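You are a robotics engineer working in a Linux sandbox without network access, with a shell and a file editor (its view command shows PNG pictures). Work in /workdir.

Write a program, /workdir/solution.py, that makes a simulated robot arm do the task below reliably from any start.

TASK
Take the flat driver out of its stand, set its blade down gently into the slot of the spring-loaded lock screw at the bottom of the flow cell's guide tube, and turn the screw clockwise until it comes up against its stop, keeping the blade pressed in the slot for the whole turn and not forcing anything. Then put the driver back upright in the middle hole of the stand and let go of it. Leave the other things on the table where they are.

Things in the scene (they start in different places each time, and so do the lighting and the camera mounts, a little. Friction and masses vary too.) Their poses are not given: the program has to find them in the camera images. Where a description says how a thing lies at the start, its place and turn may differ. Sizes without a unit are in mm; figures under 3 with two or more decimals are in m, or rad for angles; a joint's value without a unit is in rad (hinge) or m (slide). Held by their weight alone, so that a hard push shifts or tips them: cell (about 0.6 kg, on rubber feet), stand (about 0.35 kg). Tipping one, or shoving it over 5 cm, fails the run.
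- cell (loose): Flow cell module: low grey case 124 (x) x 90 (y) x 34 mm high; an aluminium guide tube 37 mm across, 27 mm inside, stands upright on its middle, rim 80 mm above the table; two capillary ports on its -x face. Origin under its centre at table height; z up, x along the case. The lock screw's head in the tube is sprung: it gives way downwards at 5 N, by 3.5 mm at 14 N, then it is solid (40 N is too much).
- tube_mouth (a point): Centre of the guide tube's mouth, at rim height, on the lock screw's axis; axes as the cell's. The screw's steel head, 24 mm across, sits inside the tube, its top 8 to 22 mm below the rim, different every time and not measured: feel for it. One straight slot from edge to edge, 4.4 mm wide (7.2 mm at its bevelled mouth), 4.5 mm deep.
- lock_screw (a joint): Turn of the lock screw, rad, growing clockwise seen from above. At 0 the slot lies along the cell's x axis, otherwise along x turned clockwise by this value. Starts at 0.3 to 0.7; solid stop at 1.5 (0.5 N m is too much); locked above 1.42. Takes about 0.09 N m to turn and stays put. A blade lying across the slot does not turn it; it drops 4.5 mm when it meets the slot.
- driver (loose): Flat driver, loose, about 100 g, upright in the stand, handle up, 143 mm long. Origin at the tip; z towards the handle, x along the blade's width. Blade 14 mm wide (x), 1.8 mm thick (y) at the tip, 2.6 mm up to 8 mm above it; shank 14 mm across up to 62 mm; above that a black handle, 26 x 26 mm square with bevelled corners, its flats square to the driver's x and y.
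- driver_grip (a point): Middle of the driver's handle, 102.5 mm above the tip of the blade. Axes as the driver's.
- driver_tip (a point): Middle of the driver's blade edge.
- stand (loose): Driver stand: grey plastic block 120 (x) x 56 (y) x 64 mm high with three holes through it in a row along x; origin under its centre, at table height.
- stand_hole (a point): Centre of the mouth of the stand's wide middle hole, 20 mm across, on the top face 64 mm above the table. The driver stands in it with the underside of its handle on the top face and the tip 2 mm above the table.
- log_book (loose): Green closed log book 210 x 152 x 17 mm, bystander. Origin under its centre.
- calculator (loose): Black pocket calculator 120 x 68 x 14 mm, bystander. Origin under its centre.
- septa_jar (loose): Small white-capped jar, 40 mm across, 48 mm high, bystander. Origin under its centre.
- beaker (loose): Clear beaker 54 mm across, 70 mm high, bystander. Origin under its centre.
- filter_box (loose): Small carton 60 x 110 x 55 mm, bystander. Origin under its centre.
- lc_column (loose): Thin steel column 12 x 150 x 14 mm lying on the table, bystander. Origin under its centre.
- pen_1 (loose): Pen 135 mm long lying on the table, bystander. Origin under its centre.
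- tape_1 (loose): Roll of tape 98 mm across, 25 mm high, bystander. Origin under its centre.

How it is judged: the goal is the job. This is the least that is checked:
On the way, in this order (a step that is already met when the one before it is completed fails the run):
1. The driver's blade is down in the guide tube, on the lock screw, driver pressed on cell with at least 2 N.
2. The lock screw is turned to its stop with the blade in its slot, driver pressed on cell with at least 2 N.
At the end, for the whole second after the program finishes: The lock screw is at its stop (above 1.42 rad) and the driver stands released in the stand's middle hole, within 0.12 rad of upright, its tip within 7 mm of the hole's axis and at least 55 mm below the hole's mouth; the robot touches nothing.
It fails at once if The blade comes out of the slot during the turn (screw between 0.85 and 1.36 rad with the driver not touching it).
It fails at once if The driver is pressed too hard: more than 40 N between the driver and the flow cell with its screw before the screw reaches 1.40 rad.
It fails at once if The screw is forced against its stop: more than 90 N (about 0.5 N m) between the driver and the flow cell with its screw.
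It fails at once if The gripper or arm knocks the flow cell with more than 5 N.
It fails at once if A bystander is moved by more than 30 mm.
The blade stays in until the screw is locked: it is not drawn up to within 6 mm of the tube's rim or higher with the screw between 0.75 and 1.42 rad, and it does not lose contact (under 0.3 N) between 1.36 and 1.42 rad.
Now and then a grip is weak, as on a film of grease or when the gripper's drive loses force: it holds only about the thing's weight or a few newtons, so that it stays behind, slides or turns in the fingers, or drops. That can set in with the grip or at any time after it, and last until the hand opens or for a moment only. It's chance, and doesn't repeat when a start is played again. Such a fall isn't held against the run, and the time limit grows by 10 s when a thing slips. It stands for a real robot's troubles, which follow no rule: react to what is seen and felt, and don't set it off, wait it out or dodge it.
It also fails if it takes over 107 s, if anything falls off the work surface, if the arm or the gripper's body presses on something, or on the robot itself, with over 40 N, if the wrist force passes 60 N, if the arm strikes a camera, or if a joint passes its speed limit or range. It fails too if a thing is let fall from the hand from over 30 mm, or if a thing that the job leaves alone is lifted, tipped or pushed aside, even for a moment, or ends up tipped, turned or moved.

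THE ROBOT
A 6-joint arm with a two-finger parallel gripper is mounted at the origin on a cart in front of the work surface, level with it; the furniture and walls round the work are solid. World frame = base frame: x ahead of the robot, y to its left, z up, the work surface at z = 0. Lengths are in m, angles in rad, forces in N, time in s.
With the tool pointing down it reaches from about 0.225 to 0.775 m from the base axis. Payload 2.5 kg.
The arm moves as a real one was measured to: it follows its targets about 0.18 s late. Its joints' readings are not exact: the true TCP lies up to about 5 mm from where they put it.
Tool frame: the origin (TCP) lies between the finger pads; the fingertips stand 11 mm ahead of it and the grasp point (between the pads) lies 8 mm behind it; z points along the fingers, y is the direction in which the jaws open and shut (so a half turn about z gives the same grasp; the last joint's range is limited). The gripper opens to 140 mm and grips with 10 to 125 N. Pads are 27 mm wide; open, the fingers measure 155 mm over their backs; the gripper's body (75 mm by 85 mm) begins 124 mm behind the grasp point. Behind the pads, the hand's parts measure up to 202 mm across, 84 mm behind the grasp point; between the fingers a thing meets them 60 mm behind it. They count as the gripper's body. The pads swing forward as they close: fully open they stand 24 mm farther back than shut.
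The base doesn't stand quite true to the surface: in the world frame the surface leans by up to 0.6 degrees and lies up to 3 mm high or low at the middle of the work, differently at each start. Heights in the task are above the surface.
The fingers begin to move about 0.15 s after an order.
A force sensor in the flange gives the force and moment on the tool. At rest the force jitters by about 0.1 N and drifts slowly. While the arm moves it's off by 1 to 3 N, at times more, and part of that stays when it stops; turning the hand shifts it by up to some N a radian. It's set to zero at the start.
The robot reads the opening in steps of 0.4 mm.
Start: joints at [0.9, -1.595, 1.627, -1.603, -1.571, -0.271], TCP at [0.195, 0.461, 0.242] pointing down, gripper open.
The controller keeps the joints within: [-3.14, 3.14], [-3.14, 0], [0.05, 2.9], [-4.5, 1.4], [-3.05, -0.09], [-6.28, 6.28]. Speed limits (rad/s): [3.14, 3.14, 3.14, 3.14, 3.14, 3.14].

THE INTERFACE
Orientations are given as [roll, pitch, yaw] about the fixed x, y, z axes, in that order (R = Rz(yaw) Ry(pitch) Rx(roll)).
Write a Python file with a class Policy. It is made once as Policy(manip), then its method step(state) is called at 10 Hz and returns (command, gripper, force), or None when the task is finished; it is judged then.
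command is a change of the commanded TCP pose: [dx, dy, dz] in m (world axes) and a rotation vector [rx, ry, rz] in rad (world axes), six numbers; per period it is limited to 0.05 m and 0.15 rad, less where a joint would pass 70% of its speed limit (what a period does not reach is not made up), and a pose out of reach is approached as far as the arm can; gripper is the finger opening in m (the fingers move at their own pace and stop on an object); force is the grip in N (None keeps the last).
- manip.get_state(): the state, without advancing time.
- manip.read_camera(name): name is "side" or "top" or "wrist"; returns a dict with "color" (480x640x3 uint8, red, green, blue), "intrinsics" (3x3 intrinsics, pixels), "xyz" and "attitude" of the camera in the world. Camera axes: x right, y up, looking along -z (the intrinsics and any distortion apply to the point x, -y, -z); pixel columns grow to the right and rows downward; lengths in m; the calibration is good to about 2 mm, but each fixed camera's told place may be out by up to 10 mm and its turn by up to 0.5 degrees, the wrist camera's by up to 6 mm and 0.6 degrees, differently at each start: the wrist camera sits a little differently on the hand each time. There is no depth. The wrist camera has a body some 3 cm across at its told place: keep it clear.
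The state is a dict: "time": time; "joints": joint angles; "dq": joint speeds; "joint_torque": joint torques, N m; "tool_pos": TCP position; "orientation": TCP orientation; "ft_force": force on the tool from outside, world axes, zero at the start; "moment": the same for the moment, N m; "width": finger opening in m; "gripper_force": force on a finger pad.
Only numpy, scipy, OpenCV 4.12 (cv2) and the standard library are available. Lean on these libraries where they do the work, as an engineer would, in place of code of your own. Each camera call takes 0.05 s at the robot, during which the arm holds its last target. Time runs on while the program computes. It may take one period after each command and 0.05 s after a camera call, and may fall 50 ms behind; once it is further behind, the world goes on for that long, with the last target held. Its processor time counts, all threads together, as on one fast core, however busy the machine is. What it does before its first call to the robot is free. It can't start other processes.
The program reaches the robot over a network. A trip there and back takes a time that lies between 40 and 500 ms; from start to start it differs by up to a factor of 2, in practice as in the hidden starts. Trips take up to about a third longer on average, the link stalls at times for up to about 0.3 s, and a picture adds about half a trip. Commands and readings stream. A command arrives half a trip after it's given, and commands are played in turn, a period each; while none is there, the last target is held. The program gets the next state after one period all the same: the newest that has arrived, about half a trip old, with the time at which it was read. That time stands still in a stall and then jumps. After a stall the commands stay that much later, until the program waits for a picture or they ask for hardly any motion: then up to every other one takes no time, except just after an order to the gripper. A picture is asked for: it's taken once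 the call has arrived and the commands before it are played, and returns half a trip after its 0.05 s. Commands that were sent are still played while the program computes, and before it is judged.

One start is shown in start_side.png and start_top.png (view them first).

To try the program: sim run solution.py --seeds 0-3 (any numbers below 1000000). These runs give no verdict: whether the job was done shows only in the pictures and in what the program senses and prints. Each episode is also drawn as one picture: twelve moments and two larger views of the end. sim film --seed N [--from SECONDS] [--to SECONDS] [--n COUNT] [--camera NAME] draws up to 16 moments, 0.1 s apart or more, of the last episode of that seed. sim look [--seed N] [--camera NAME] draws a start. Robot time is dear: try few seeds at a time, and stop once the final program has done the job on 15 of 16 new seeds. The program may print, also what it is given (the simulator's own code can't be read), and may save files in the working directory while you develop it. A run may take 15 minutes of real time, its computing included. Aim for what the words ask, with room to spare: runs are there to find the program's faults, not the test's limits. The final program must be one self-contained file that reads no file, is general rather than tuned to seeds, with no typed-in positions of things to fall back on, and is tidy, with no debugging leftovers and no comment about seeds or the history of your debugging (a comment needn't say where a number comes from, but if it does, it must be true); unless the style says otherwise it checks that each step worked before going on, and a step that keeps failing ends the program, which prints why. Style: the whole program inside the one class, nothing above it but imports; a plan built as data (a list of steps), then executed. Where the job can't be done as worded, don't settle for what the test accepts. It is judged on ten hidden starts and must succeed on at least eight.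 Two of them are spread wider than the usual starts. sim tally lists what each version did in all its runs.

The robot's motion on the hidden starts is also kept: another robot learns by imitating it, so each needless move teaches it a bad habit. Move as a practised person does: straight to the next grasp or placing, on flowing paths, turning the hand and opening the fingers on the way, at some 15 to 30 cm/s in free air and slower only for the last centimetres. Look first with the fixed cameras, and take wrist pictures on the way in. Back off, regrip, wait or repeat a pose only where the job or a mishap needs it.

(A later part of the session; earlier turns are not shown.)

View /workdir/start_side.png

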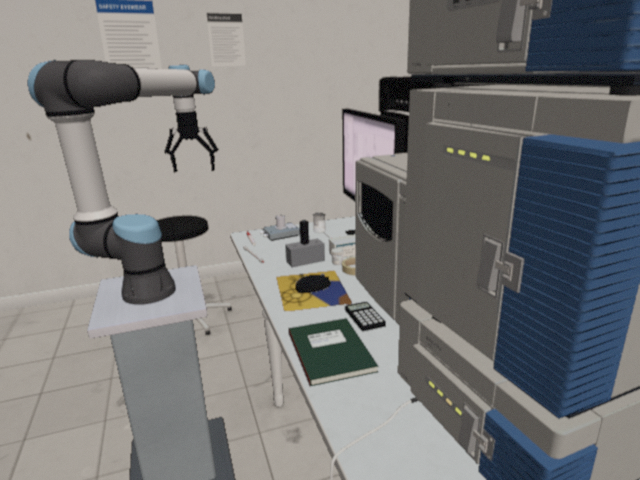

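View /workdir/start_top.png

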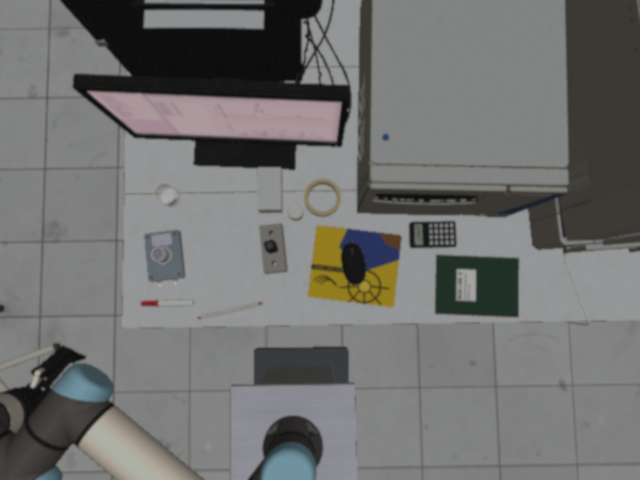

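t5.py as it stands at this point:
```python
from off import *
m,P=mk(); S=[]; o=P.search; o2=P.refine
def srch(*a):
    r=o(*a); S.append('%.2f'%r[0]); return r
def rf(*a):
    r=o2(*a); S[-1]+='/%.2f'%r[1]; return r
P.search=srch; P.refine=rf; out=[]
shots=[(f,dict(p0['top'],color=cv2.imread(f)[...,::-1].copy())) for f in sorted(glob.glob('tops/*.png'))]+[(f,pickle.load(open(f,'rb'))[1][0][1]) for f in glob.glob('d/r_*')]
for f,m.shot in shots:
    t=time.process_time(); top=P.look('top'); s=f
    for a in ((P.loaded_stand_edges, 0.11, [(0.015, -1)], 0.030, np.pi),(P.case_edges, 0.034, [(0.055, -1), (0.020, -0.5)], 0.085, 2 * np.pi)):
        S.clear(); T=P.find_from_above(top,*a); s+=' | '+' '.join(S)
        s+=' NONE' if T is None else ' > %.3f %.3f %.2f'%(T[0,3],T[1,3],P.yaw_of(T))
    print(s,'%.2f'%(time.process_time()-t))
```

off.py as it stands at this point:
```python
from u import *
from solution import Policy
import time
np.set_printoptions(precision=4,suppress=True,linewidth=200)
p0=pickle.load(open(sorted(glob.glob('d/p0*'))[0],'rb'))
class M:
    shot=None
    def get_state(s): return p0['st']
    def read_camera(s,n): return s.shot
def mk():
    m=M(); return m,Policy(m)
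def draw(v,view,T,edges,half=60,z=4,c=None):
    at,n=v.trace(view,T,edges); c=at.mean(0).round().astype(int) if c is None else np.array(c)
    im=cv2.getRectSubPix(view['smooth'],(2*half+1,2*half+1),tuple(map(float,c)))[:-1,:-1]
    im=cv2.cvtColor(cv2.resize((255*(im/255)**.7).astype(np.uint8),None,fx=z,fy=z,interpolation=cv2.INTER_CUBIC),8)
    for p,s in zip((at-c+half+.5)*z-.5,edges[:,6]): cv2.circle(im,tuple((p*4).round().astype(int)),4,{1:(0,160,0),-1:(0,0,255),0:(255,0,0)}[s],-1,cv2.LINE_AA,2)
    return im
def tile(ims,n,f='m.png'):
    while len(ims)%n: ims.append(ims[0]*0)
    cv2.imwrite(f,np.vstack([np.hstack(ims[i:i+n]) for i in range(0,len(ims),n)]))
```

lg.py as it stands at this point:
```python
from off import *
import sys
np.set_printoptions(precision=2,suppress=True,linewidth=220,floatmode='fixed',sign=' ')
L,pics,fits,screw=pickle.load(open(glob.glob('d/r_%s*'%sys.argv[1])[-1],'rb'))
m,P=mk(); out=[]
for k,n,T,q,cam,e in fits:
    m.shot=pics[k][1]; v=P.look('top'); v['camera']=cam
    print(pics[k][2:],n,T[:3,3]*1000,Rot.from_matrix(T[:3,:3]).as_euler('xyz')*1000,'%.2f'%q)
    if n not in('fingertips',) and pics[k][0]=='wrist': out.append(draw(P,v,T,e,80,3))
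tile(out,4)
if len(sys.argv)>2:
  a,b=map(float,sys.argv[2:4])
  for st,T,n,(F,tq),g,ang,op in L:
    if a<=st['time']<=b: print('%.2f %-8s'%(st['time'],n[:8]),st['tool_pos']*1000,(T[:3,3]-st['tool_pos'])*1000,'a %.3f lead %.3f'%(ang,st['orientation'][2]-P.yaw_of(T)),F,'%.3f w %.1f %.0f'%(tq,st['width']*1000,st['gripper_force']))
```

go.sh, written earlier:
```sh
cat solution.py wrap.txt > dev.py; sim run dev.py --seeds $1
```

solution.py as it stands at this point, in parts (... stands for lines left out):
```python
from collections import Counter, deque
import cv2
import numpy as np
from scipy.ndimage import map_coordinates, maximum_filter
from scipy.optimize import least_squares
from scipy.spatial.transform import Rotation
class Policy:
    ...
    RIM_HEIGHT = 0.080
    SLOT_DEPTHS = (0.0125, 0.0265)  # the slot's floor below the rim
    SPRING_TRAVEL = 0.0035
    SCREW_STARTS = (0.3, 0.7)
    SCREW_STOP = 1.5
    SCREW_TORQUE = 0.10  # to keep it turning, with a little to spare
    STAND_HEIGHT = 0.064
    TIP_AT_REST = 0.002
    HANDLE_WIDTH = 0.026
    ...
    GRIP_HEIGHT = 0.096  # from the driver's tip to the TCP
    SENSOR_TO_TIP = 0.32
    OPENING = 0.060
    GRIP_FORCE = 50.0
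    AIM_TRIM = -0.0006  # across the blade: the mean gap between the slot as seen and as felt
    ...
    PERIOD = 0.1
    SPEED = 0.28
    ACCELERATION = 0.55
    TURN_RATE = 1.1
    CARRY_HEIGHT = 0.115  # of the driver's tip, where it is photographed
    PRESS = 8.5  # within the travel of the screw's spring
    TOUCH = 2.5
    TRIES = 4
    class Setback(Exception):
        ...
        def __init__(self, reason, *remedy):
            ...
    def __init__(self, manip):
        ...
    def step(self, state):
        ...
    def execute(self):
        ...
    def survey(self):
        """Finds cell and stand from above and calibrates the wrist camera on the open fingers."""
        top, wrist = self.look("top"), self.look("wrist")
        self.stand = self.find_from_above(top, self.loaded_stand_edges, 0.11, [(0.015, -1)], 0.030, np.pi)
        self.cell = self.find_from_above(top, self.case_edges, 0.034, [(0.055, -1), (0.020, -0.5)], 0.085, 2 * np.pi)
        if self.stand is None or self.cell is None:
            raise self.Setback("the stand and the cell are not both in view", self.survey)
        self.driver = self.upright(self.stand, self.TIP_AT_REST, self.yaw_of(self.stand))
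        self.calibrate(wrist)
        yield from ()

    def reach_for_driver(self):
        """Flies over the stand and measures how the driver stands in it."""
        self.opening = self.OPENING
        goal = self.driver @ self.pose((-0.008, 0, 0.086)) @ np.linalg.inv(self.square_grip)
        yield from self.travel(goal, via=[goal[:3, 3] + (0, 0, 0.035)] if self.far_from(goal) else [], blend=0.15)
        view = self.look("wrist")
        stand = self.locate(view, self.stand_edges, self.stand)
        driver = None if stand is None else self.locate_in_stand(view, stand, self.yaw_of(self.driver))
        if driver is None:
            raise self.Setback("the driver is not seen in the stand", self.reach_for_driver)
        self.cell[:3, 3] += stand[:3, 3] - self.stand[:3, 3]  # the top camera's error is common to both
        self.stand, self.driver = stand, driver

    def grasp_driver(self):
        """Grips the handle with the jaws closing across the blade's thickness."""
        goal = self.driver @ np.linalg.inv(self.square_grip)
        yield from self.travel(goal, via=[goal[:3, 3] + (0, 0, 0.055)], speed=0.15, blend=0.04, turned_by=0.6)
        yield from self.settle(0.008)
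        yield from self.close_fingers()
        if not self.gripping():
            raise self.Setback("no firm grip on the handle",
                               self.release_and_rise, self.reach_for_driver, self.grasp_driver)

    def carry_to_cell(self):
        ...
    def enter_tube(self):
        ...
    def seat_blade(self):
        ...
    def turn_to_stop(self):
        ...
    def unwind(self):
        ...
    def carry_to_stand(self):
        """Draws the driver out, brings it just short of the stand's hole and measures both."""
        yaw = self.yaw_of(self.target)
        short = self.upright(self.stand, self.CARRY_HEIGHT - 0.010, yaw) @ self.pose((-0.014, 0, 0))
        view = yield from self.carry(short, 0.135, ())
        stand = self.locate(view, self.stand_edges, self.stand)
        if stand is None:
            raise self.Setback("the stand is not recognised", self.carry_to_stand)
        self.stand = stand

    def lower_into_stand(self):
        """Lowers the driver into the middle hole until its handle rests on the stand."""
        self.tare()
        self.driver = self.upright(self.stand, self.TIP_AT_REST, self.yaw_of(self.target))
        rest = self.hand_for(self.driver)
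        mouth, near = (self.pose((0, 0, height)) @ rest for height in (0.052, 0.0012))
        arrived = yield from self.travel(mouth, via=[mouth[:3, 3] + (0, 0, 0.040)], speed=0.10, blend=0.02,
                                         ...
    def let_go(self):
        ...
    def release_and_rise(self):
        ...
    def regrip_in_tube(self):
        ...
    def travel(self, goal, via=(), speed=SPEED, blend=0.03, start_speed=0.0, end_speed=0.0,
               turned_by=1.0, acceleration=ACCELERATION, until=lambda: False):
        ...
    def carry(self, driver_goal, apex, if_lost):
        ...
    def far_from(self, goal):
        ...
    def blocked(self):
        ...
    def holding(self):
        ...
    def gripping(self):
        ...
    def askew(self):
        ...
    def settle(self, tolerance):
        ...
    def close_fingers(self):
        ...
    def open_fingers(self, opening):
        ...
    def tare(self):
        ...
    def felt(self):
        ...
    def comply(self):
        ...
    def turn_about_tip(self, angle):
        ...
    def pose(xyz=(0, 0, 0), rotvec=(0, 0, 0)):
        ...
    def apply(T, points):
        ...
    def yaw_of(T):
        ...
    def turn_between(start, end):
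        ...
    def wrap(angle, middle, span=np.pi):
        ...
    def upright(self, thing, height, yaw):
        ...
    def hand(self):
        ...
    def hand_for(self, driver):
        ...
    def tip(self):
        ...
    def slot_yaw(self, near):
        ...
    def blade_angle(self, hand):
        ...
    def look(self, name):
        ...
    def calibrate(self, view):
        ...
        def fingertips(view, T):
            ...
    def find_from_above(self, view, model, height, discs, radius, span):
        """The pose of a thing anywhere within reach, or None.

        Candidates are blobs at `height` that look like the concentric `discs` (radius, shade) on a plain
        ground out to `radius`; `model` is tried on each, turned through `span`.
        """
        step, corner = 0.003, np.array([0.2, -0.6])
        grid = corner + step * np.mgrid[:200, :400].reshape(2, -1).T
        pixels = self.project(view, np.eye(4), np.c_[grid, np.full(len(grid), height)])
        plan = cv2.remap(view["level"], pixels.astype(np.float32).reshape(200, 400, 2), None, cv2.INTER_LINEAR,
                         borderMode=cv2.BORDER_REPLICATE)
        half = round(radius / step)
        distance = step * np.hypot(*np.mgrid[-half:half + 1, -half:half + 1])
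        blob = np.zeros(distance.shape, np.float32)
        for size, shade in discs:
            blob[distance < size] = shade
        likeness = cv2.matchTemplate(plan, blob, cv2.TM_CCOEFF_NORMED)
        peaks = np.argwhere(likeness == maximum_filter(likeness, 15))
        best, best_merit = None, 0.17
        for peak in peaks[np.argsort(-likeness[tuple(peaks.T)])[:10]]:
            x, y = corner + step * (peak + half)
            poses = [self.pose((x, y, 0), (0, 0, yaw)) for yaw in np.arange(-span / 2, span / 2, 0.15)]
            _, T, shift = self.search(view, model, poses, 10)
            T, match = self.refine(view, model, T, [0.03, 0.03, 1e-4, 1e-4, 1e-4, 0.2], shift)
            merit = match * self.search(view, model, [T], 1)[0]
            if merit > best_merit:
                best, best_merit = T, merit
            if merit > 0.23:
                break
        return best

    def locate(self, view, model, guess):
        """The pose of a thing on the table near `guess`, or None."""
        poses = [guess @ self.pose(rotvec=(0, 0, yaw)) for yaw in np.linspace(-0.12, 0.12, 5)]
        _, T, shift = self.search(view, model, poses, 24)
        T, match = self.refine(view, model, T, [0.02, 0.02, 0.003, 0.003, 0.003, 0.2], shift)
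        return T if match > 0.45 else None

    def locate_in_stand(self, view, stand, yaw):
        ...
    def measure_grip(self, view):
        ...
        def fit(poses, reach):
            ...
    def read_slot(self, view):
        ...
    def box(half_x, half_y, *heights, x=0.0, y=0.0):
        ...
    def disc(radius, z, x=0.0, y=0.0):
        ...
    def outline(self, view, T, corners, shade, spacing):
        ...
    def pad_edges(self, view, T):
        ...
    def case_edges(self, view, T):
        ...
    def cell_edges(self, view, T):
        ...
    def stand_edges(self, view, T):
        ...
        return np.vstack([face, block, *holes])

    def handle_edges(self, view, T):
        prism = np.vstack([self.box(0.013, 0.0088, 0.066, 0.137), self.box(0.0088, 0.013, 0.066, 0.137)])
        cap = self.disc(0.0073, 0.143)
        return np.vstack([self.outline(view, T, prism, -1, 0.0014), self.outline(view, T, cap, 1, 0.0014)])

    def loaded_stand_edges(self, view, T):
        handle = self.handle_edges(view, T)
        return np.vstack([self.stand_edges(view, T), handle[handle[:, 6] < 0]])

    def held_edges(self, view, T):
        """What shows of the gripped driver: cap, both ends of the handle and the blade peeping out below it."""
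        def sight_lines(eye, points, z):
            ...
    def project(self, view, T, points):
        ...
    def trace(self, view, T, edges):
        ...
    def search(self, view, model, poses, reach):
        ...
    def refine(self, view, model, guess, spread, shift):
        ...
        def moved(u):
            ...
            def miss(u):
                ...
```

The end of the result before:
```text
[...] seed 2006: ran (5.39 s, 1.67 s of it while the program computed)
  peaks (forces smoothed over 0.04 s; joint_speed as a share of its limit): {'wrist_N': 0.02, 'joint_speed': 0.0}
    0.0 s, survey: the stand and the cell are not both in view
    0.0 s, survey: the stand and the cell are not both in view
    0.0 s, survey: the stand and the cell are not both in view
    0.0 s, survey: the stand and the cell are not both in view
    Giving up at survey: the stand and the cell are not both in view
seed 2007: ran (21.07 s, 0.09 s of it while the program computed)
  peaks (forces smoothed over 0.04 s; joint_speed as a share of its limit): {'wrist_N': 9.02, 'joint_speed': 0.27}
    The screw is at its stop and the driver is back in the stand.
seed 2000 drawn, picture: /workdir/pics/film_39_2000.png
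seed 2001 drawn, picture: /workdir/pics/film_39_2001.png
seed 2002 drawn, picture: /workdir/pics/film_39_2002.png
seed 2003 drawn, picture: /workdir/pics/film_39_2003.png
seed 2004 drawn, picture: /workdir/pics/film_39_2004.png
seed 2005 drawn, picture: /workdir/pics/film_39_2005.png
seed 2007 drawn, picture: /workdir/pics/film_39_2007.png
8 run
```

```bash
cd /workdir; for s in 2006 $(seq 300 499); do f=$(sim look --seed $s --camera top | awk '{print $2}'); mv $f tops/$s.png; done; OMP_NUM_THREADS=1 python3 t5.py > t5.out; grep -c . t5.out; grep -e NONE -e 2006 t5.out; cp tops/2006.png m.png
```

View /workdir/m.png

```text
263
tops/2006.png | 0.39/0.42 0.40 0.08/0.13 0.06 0.09/0.19 0.09 0.02/0.18 0.01 0.03/0.20 0.03 0.08/0.18 0.08 0.07/0.32 0.07 0.02/0.19 0.02 0.07/0.16 0.09 0.03/0.18 0.06 NONE | 0.59/0.97 0.61 > 0.395 0.181 -0.27 0.95
tops/322.png | 0.37/0.46 0.37 0.08/0.13 0.06 0.11/0.17 0.11 0.02/0.12 0.02 0.03/0.10 0.03 0.07/0.21 0.06 0.06/0.13 0.05 0.05/0.11 0.06 0.05/0.25 0.04 0.05/0.12 0.04 NONE | 0.59/0.95 0.61 > 0.501 0.310 -0.15 0.97
tops/360.png | 0.31/0.40 0.32 0.08/0.14 0.07 0.11/0.23 0.10 0.02/0.21 0.02 0.03/0.08 0.02 0.04/0.13 0.03 0.02/0.18 0.01 0.02/0.10 0.02 0.08/0.20 0.07 0.02/0.11 0.02 NONE | 0.60/0.86 0.61 > 0.485 0.294 0.13 0.96
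tops/414.png | 0.36/0.38 0.36 0.07/0.13 0.06 0.10/0.18 0.09 0.04/0.13 0.03 0.04/0.27 0.05 0.07/0.16 0.08 0.05/0.17 0.05 0.04/0.14 0.04 0.03/0.10 0.03 0.06/0.18 0.05 NONE | 0.59/0.90 0.61 > 0.549 0.176 -0.01 0.98
tops/474.png | 0.35/0.32 0.34 0.07/0.13 0.05 0.10/0.15 0.11 0.05/0.24 0.06 0.06/0.26 0.05 0.02/0.11 0.02 0.05/0.14 0.06 0.08/0.16 0.08 0.07/0.15 0.07 0.04/0.26 0.05 NONE | 0.57/0.88 0.59 > 0.519 0.263 0.06 0.99
```

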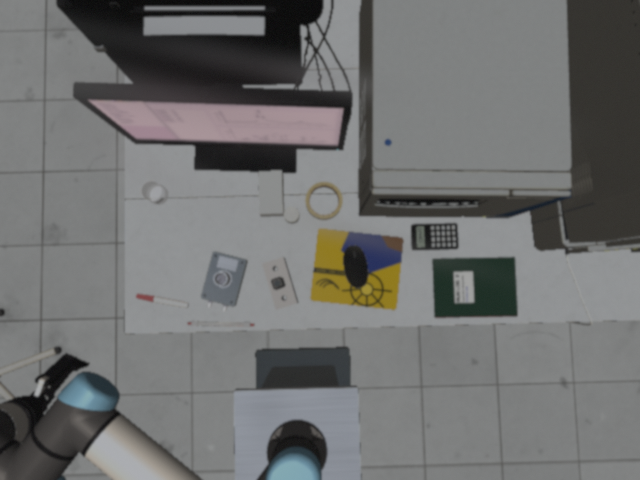

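```bash
cd /workdir; sed -i 's/best, best_merit = None, 0.17/best, best_merit = None, 0.06/' solution.py; cat > t12.py <<'E'
import re,numpy as np
R=[[],[]];pos=[[],[]]
for l in open('t5.out'):
    for k,part in enumerate(l.split('|')[1:]):
        m=sorted(float(b)*float(c) for a,b,c in re.findall(r'(-?[\d.]+)/([\d.]+) (-?[\d.]+)',part))
        R[k].append((m[-1],m[-2] if len(m)>1 else 0,len(m),l.split()[0]))
        if '>' in part: pos[k].append(list(map(float,part.split('>')[1].split()[:3])))
for k in (0,1):
    print('lowest true',[(round(r[0],2),r[3]) for r in sorted(R[k])[:6]],'highest false',max(r[1] for r in R[k]),np.min(pos[k],0),np.max(pos[k],0))
print('cell rank',np.bincount([r[2] for r in R[1]]))
E
python3 t12.py; mv d/r_* old; sh go.sh 474; sh go.sh 360; python3 - <<'E'
from off import *
out=[]
for f in glob.glob('d/r_*'):
    L,pics,fits,screw=pickle.load(open(f,'rb'))
    ks=[x[0] for x in fits if x[1]=='stand_edges']
    for k in (ks[0],ks[-1]): out.append(cv2.resize(pics[k][1]['color'][120:320,230:430,::-1],None,fx=3,fy=3,interpolation=cv2.INTER_CUBIC))
    for x in fits:
        if x[1] in('stand_edges','loaded_stand_edges') and x[3]>.28: print(x[1],x[2][:3,3].round(4),'%.3f %.2f'%(Policy.yaw_of(x[2]),x[3]))
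tile(out,2)
E
```

View /workdir/m.png

```text
lowest true [(0.11, 'tops/474.png'), (0.13, 'tops/360.png'), (0.14, 'tops/414.png'), (0.17, 'tops/2006.png'), (0.17, 'tops/322.png'), (0.19, 'tops/303.png')] highest false 0.0288 [ 0.367 -0.015 -0.38 ] [0.597 0.197 0.35 ]
lowest true [(0.32, 'tops/368.png'), (0.35, 'tops/333.png'), (0.35, 'tops/472.png'), (0.37, 'tops/302.png'), (0.37, 'tops/351.png'), (0.37, 'tops/370.png')] highest false 0.10350000000000001 [ 0.37   0.146 -0.47 ] [0.618 0.399 0.44 ]
cell rank [  0 244  17   1   0   1]
seed 474: ran (22.91 s, 0.55 s of it while the program computed)
  peaks (forces smoothed over 0.04 s; joint_speed as a share of its limit): {'wrist_N': 9.29, 'joint_speed': 0.3}
  printed:
    The screw is at its stop and the driver is back in the stand.
    log 39993_24646 screw 0.53 loade:0.38 loade:0.15 loade:0.17 loade:0.20 loade:0.23 loade:0.07 loade:0.20 loade:0.35 loade:0.18 loade:0.20 case_:0.96 finge:1.00 stand:0.79 handl:0.99 held_:0.94 cell_:0.90 held_:1.00 stand:0.84 handl:0.98
seed 474 drawn, picture: /workdir/pics/film_40_474.png
1 run
seed 360: ran (27.54 s, 1.13 s of it while the program computed)
  peaks (forces smoothed over 0.04 s; joint_speed as a share of its limit): {'wrist_N': 8.35, 'joint_speed': 0.36}
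  printed:
    13.8 s, seat_blade: the driver does not take the pressure
    The screw is at its stop and the driver is back in the stand.
    log 41053_24725 screw 0.51 loade:0.44 loade:0.14 loade:0.24 loade:0.28 loade:0.14 loade:0.14 loade:0.16 loade:0.13 loade:0.13 loade:0.16 case_:0.91 finge:0.99 stand:0.71 handl:0.92 held_:0.92 cell_:0.86 held_:0.57 held_:0.94 held_:0.93 stand:0.66 handl:0.83
seed 360 drawn, picture: /workdir/pics/film_41_360.png
1 run
loaded_stand_edges [ 0.4502  0.0193 -0.    ] 0.238 0.44
stand_edges [0.4468 0.0399 0.0011] 0.266 0.71
stand_edges [0.4468 0.0385 0.0011] 0.265 0.66
loaded_stand_edges [0.487  0.0206 0.    ] -0.233 0.38
loaded_stand_edges [ 0.5509  0.2694 -0.    ] 0.106 0.35
stand_edges [ 0.4784  0.0306 -0.0025] -0.196 0.79
stand_edges [ 0.4785  0.0307 -0.0031] -0.195 0.84
```

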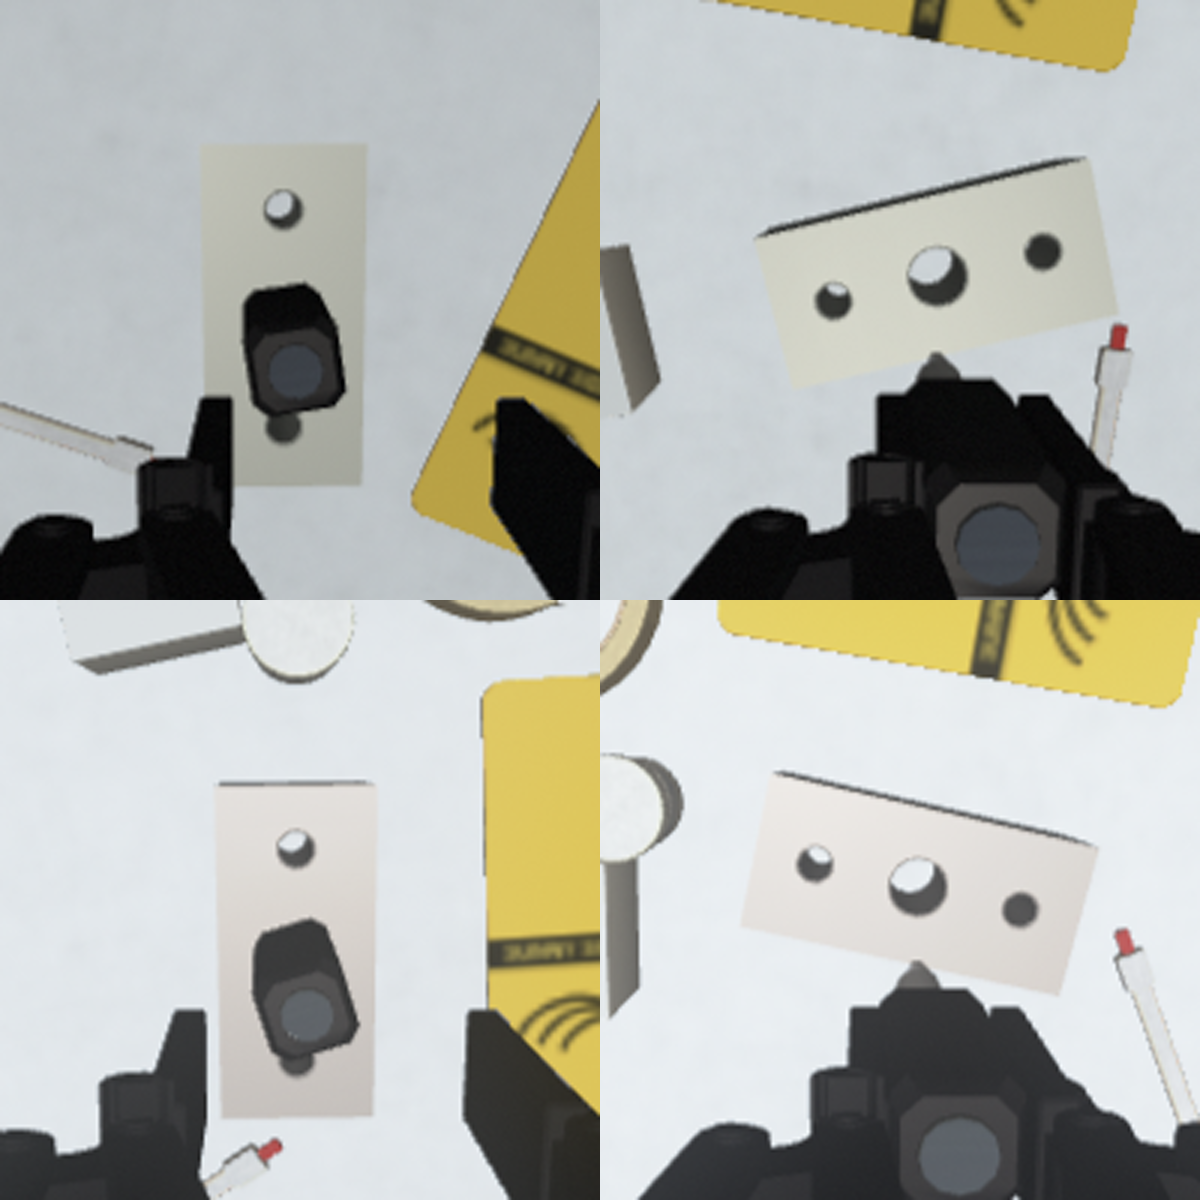

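```bash
cd /workdir; python3 lg.py 41053 9 15.5 | grep -e held -e ' w ' | awk 'NR<5||NR%3==0' | cut -c1-150; python3 - <<'E'
s=open('solution.py').read()
def sub(a,b,n=1):
    global s
    assert s.count(a)==n,(a,s.count(a)); s=s.replace(a,b)
i=s.index('        driver = None if stand is None'); j=s.index('    def grasp_driver')
s=s[:i]+'''        if stand is None:
            raise self.Setback("the stand is not recognised", self.reach_for_driver)
        for thing in (self.cell, self.driver):
            thing[:3, 3] += stand[:3, 3] - self.stand[:3, 3]  # the top camera's error is common to all
        self.stand = stand
        driver = self.locate_in_stand(view, stand, self.yaw_of(self.driver))
        if driver is None:
            raise self.Setback("the driver is not seen in the stand", self.reach_for_driver)
        self.driver = driver

'''+s[j:]
sub('model, poses, 24)','model, poses, 32)')
sub('match > 0.45 else','match > 0.35 else')
sub('if merit > 0.23:','if merit > 0.2:')
open('solution.py','w').write(s)
E
OMP_NUM_THREADS=1 python3 t5.py > t5.out; grep -c NONE t5.out; python3 t12.py; sim run solution.py --seeds 3000-3007 | grep -v -e printed
```

```text
(7.3833, 'carry_to_cell') held_edges [-0.08 -0.47 97.85] [-3133.00    14.62    -5.73] 0.92
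(13.85, 'regrip_in_tube') held_edges [-0.80 -0.23 91.37] [-3132.26    14.71    -1.99] 0.57
(13.85, 'regrip_in_tube') held_edges [-0.32 -0.42 88.16] [-3132.31     9.45    -5.87] 0.94
(20.975, 'carry_to_stand') held_edges [-0.12 -0.23 96.80] [-3132.15     6.79    -0.03] 0.93
9.15 seat_bla [ 525.93  319.70  175.76] [ 0.06  0.03 -2.14] a 0.506 lead -0.000 [-0.07 -0.02  0.37] 0.004 w 25.7 13
9.45 seat_bla [ 525.94  319.70  174.04] [ 0.05  0.03 -2.52] a 0.506 lead -0.000 [-0.05 -0.06  0.02] -0.006 w 25.7 13
9.75 seat_bla [ 525.95  319.71  171.96] [ 0.04  0.03 -2.54] a 0.506 lead -0.000 [-0.04 -0.11 -0.71] -0.007 w 25.7 13
10.05 seat_bla [ 525.93  319.72  169.85] [ 0.06  0.02 -2.53] a 0.506 lead -0.000 [-0.05 -0.04  0.17] 0.002 w 25.7 13
10.35 seat_bla [ 525.93  319.71  167.75] [ 0.06  0.02 -2.53] a 0.506 lead -0.000 [-0.03 -0.05  0.52] -0.002 w 25.7 13
10.65 seat_bla [ 525.94  319.71  165.66] [ 0.05  0.03 -2.54] a 0.506 lead -0.000 [-0.06 -0.02  0.00] 0.000 w 25.7 13
10.95 seat_bla [ 525.93  319.71  163.56] [ 0.05  0.03 -2.54] a 0.506 lead -0.000 [-0.03 -0.07  0.22] 0.014 w 25.7 13
11.25 seat_bla [ 525.93  319.71  161.46] [ 0.06  0.03 -2.54] a 0.506 lead -0.000 [-0.08 -0.03  0.10] -0.016 w 25.7 13
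11.55 seat_bla [ 525.92  319.72  159.35] [ 0.06  0.02 -2.53] a 0.506 lead 0.000 [ 0.01 -0.04  0.11] 0.012 w 25.7 13
11.85 seat_bla [ 525.92  319.72  157.25] [ 0.07  0.02 -2.53] a 0.506 lead -0.000 [-0.04 -0.04  0.10] -0.008 w 25.7 13
12.15 seat_bla [ 525.93  319.70  155.15] [ 0.06  0.04 -2.53] a 0.506 lead -0.000 [-0.07 -0.06  0.26] -0.010 w 25.7 13
12.45 seat_bla [ 526.06  319.71  153.29] [-0.07  0.02 -2.37] a 0.506 lead -0.000 [-0.13 -0.36  2.57] 0.007 w 25.7 13
12.75 seat_bla [ 526.05  319.71  151.37] [-0.07  0.02 -2.54] a 0.506 lead -0.000 [-0.15 -0.44  2.40] 0.006 w 25.7 13
13.05 seat_bla [ 526.07  319.69  149.50] [-0.08  0.04 -2.38] a 0.506 lead -0.000 [-0.13 -0.41  2.15] -0.003 w 25.7 13
13.35 seat_bla [ 526.06  319.70  147.78] [-0.07  0.03 -1.94] a 0.506 lead -0.000 [-0.17 -0.46  2.37] 0.001 w 25.7 13
13.65 seat_bla [ 526.06  319.69  146.41] [-0.07  0.02 -1.41] a 0.506 lead -0.000 [-0.17 -0.43  3.12] -0.013 w 25.7 13
14.47 regrip_i [ 526.06  319.67  144.84] [-0.07  0.04 -0.41] a 0.506 lead -0.000 [-0.23 -0.54  2.56] -0.017 w 25.7 13
14.78 regrip_i [ 526.00  319.71  144.48] [-0.12  0.40  6.03] a 0.506 lead -0.000 [-0.05 -0.04  1.10] 0.001 w 32.0 0
15.07 regrip_i [ 525.91  319.92  147.87] [-0.06  0.30  4.40] a 0.506 lead -0.000 [-0.04 -0.11  0.51] 0.006 w 32.0 0
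15.38 regrip_i [ 525.87  320.22  152.04] [-0.02 -0.00  0.23] a 0.506 lead 0.000 [-0.07 -0.09  0.31] -0.000 w 32.0 0
0
lowest true [(0.11, 'tops/474.png'), (0.13, 'tops/360.png'), (0.13, 'd/r_39993_24646.pkl'), (0.14, 'tops/414.png'), (0.16, 'd/r_41053_24725.pkl'), (0.17, 'tops/2006.png')] highest false 0.049 [ 0.367 -0.015 -0.38 ] [0.581 0.197 0.35 ]
lowest true [(0.32, 'tops/368.png'), (0.35, 'tops/333.png'), (0.35, 'tops/472.png'), (0.37, 'tops/302.png'), (0.37, 'tops/351.png'), (0.37, 'tops/370.png')] highest false 0.10350000000000001 [ 0.37   0.146 -0.47 ] [0.618 0.399 0.44 ]
cell rank [  0 239  16   1   0   1]
seed 3000: ran (21.57 s, 0.28 s of it while the program computed)
  peaks (forces smoothed over 0.04 s; joint_speed as a share of its limit): {'wrist_N': 8.71, 'joint_speed': 0.24}
    The screw is at its stop and the driver is back in the stand.
seed 3001: ran (21.6 s, 0.28 s of it while the program computed)
  peaks (forces smoothed over 0.04 s; joint_speed as a share of its limit): {'wrist_N': 8.22, 'joint_speed': 0.5}
    The screw is at its stop and the driver is back in the stand.
seed 3002: ran (28.29 s, 0.6 s of it while the program computed)
  peaks (forces smoothed over 0.04 s; joint_speed as a share of its limit): {'wrist_N': 10.75, 'joint_speed': 0.41}
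    12.1 s, seat_blade: the driver does not take the pressure
    15.4 s, turn_to_stop: the driver slips in the fingers
    The screw is at its stop and the driver is back in the stand.
seed 3003: ran (23.3 s, 0.33 s of it while the program computed)
  peaks (forces smoothed over 0.04 s; joint_speed as a share of its limit): {'wrist_N': 8.84, 'joint_speed': 0.31}
    The screw is at its stop and the driver is back in the stand.
seed 3004: ran (22.54 s, 0.3 s of it while the program computed)
  peaks (forces smoothed over 0.04 s; joint_speed as a share of its limit): {'wrist_N': 9.35, 'joint_speed': 0.23}
    The screw is at its stop and the driver is back in the stand.
seed 3005: ran (21.29 s, 0.28 s of it while the program computed)
  peaks (forces smoothed over 0.04 s; joint_speed as a share of its limit): {'wrist_N': 14.29, 'joint_speed': 0.24}
    The screw is at its stop and the driver is back in the stand.
seed 3006: ran (23.84 s, 0.42 s of it while the program computed)
  peaks (forces smoothed over 0.04 s; joint_speed as a share of its limit): {'wrist_N': 10.61, 'joint_speed': 0.23}
    The screw is at its stop and the driver is back in the stand.
seed 3007: ran (22.82 s, 0.21 s of it while the program computed)
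  peaks (forces smoothed over 0.04 s; joint_speed as a share of its limit): {'wrist_N': 13.84, 'joint_speed': 0.4}
    The screw is at its stop and the driver is back in the stand.
seed 3000 drawn, picture: /workdir/pics/film_49_3000.png
seed 3001 drawn, picture: /workdir/pics/film_49_3001.png
seed 3002 drawn, picture: /workdir/pics/film_49_3002.png
seed 3003 drawn, picture: /workdir/pics/film_49_3003.png
seed 3004 drawn, picture: /workdir/pics/film_49_3004.png
seed 3005 drawn, picture: /workdir/pics/film_49_3005.png
seed 3006 drawn, picture: /workdir/pics/film_49_3006.png
seed 3007 drawn, picture: /workdir/pics/film_49_3007.png
8 run
```

```bash
cd /workdir; sim run solution.py --seeds 3008-3015 | grep -v -e printed -e drawn; python3 - <<'E'
import cv2,numpy as np,glob
out=[]
for s in range(3000,3016):
    im=cv2.imread(sorted(glob.glob(f'pics/film_*_{s}.png'))[-1]); a=im[780:1020,200:440]; b=im[780:1020,700:940]
    t=np.hstack([a,b]).copy(); cv2.putText(t,str(s),(5,20),0,.7,(0,0,255),2); out.append(t)
cv2.imwrite('m.png',np.vstack([np.hstack(out[i:i+4]) for i in range(0,16,4)]))
E
sim tally
```

View /workdir/m.png

```text
seed 3008: ran (22.77 s, 0.25 s of it while the program computed)
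  peaks (forces smoothed over 0.04 s; joint_speed as a share of its limit): {'wrist_N': 8.04, 'joint_speed': 0.22}
    The screw is at its stop and the driver is back in the stand.
seed 3009: ran (22.22 s, 0.24 s of it while the program computed)
  peaks (forces smoothed over 0.04 s; joint_speed as a share of its limit): {'wrist_N': 11.46, 'joint_speed': 0.45}
    The screw is at its stop and the driver is back in the stand.
seed 3010: ran (22.45 s, 0.28 s of it while the program computed)
  peaks (forces smoothed over 0.04 s; joint_speed as a share of its limit): {'wrist_N': 8.29, 'joint_speed': 0.32}
    The screw is at its stop and the driver is back in the stand.
seed 3011: ran (23.22 s, 0.29 s of it while the program computed)
  peaks (forces smoothed over 0.04 s; joint_speed as a share of its limit): {'wrist_N': 11.84, 'joint_speed': 0.22}
    The screw is at its stop and the driver is back in the stand.
seed 3012: ran (20.7 s, 0.32 s of it while the program computed)
  peaks (forces smoothed over 0.04 s; joint_speed as a share of its limit): {'wrist_N': 7.79, 'joint_speed': 0.45}
    The screw is at its stop and the driver is back in the stand.
seed 3013: ran (28.23 s, 0.29 s of it while the program computed)
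  peaks (forces smoothed over 0.04 s; joint_speed as a share of its limit): {'wrist_N': 9.7, 'joint_speed': 0.32}
    12.4 s, seat_blade: the driver does not take the pressure
    15.0 s, seat_blade: the driver does not take the pressure
    The screw is at its stop and the driver is back in the stand.
seed 3014: ran (20.84 s, 0.25 s of it while the program computed)
  peaks (forces smoothed over 0.04 s; joint_speed as a share of its limit): {'wrist_N': 7.95, 'joint_speed': 0.22}
    The screw is at its stop and the driver is back in the stand.
seed 3015: ran (22.29 s, 0.21 s of it while the program computed)
  peaks (forces smoothed over 0.04 s; joint_speed as a share of its limit): {'wrist_N': 9.01, 'joint_speed': 0.35}
    The screw is at its stop and the driver is back in the stand.
8 run
version 1, probe0.py: 2 runs, on seeds 0-1; peak wrist force 0 N, highest fall 0 mm, largest shift of a thing to be left alone 0 mm
version 2, probe1.py: 3 runs, on seeds 0-2; peak wrist force 3 N, highest fall 0 mm, largest shift of a thing to be left alone 0 mm
version 3, dev.py: 2 runs, on seeds 0-1; peak wrist force 13 N, highest fall 0 mm, largest shift of a thing to be left alone 0 mm
version 4, dev.py: 6 runs, on seeds 2-7; peak wrist force 19 N, highest fall 0 mm, largest shift of a thing to be left alone 0 mm
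version 5, dev.py: 8 runs, on seeds 8-15; peak wrist force 15 N, highest fall 0 mm, largest shift of a thing to be left alone 0 mm
version 6, dev1.py: 1 runs, on seeds 16; peak wrist force 9 N, highest fall 0 mm, largest shift of a thing to be left alone 0 mm
version 7, dev2.py: 1 runs, on seeds 17; peak wrist force 10 N, highest fall 0 mm, largest shift of a thing to be left alone 0 mm
version 8, dev3.py: 8 runs, on seeds 18-25; peak wrist force 16 N, highest fall 0 mm, largest shift of a thing to be left alone 0 mm
version 9, solution.py: 8 runs, on seeds 2000-2007; peak wrist force 12 N, highest fall 0 mm, largest shift of a thing to be left alone 0 mm
version 10, dev.py: 2 runs, on seeds 360,474; peak wrist force 9 N, highest fall 0 mm, largest shift of a thing to be left alone 0 mm
version 11, solution.py as it stands: 16 runs, on seeds 3000-3015; peak wrist force 14 N, highest fall 0 mm, largest shift of a thing to be left alone 0 mm
```

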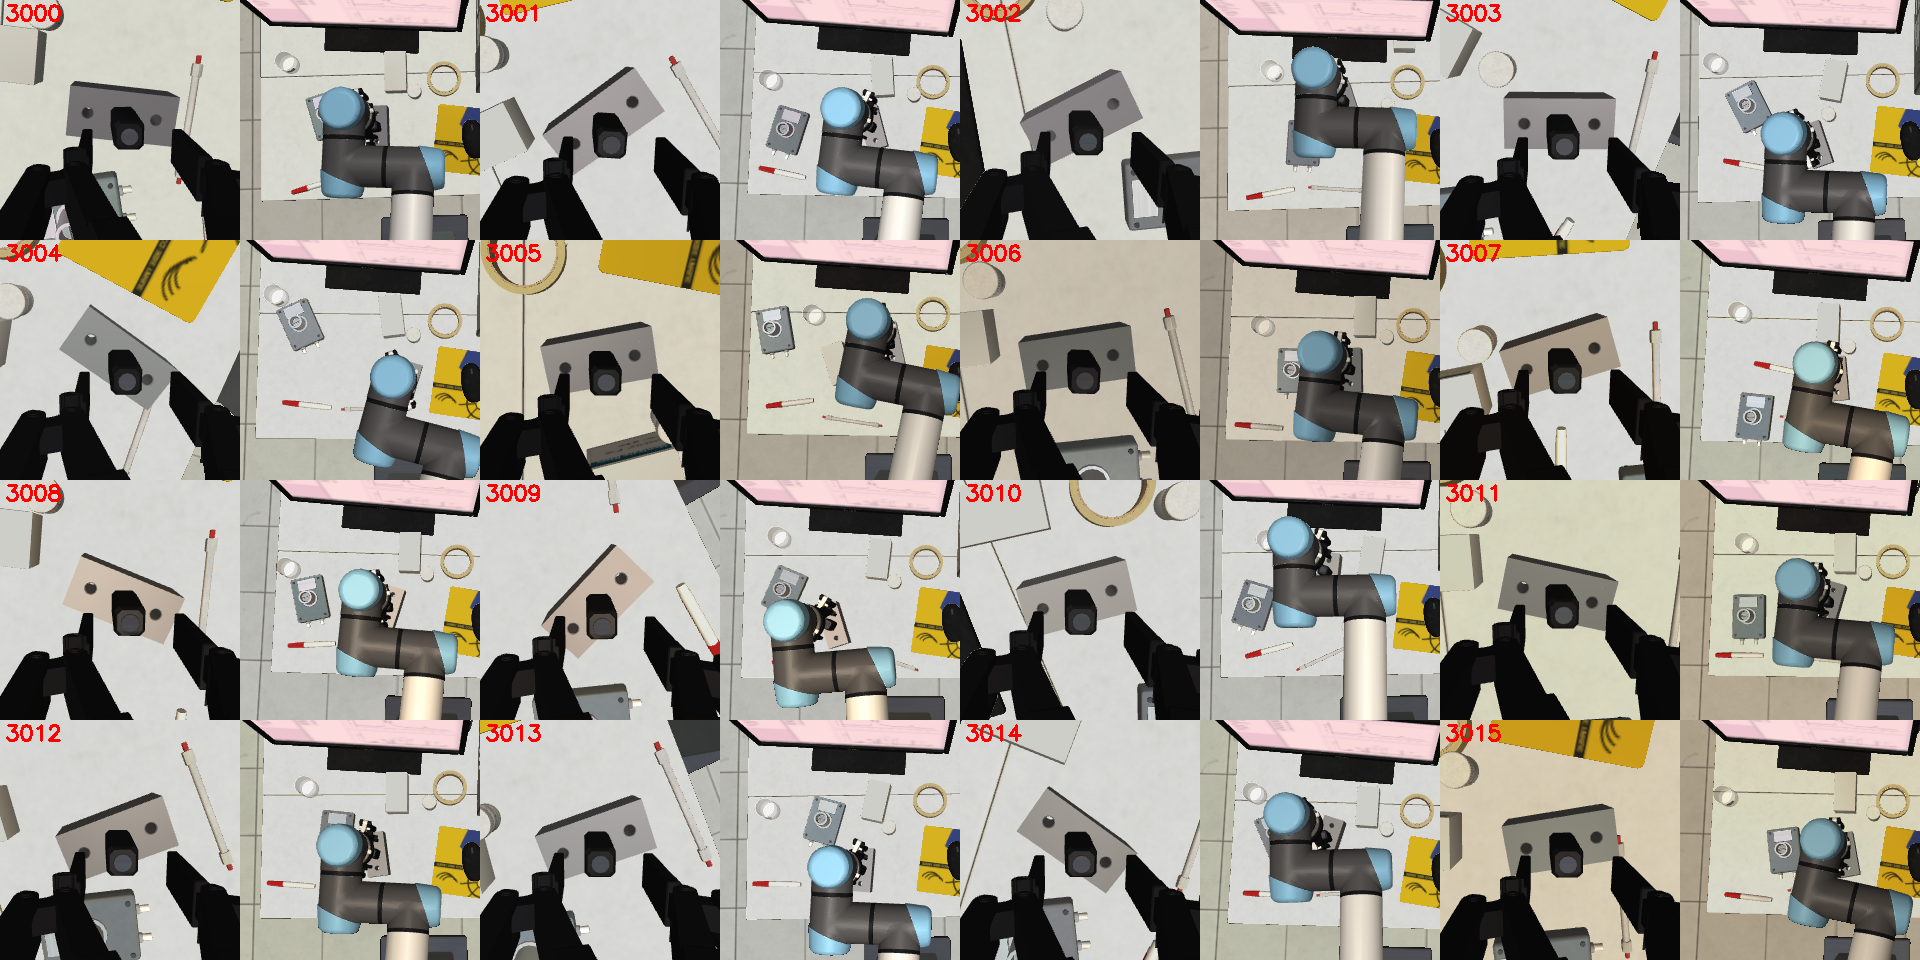

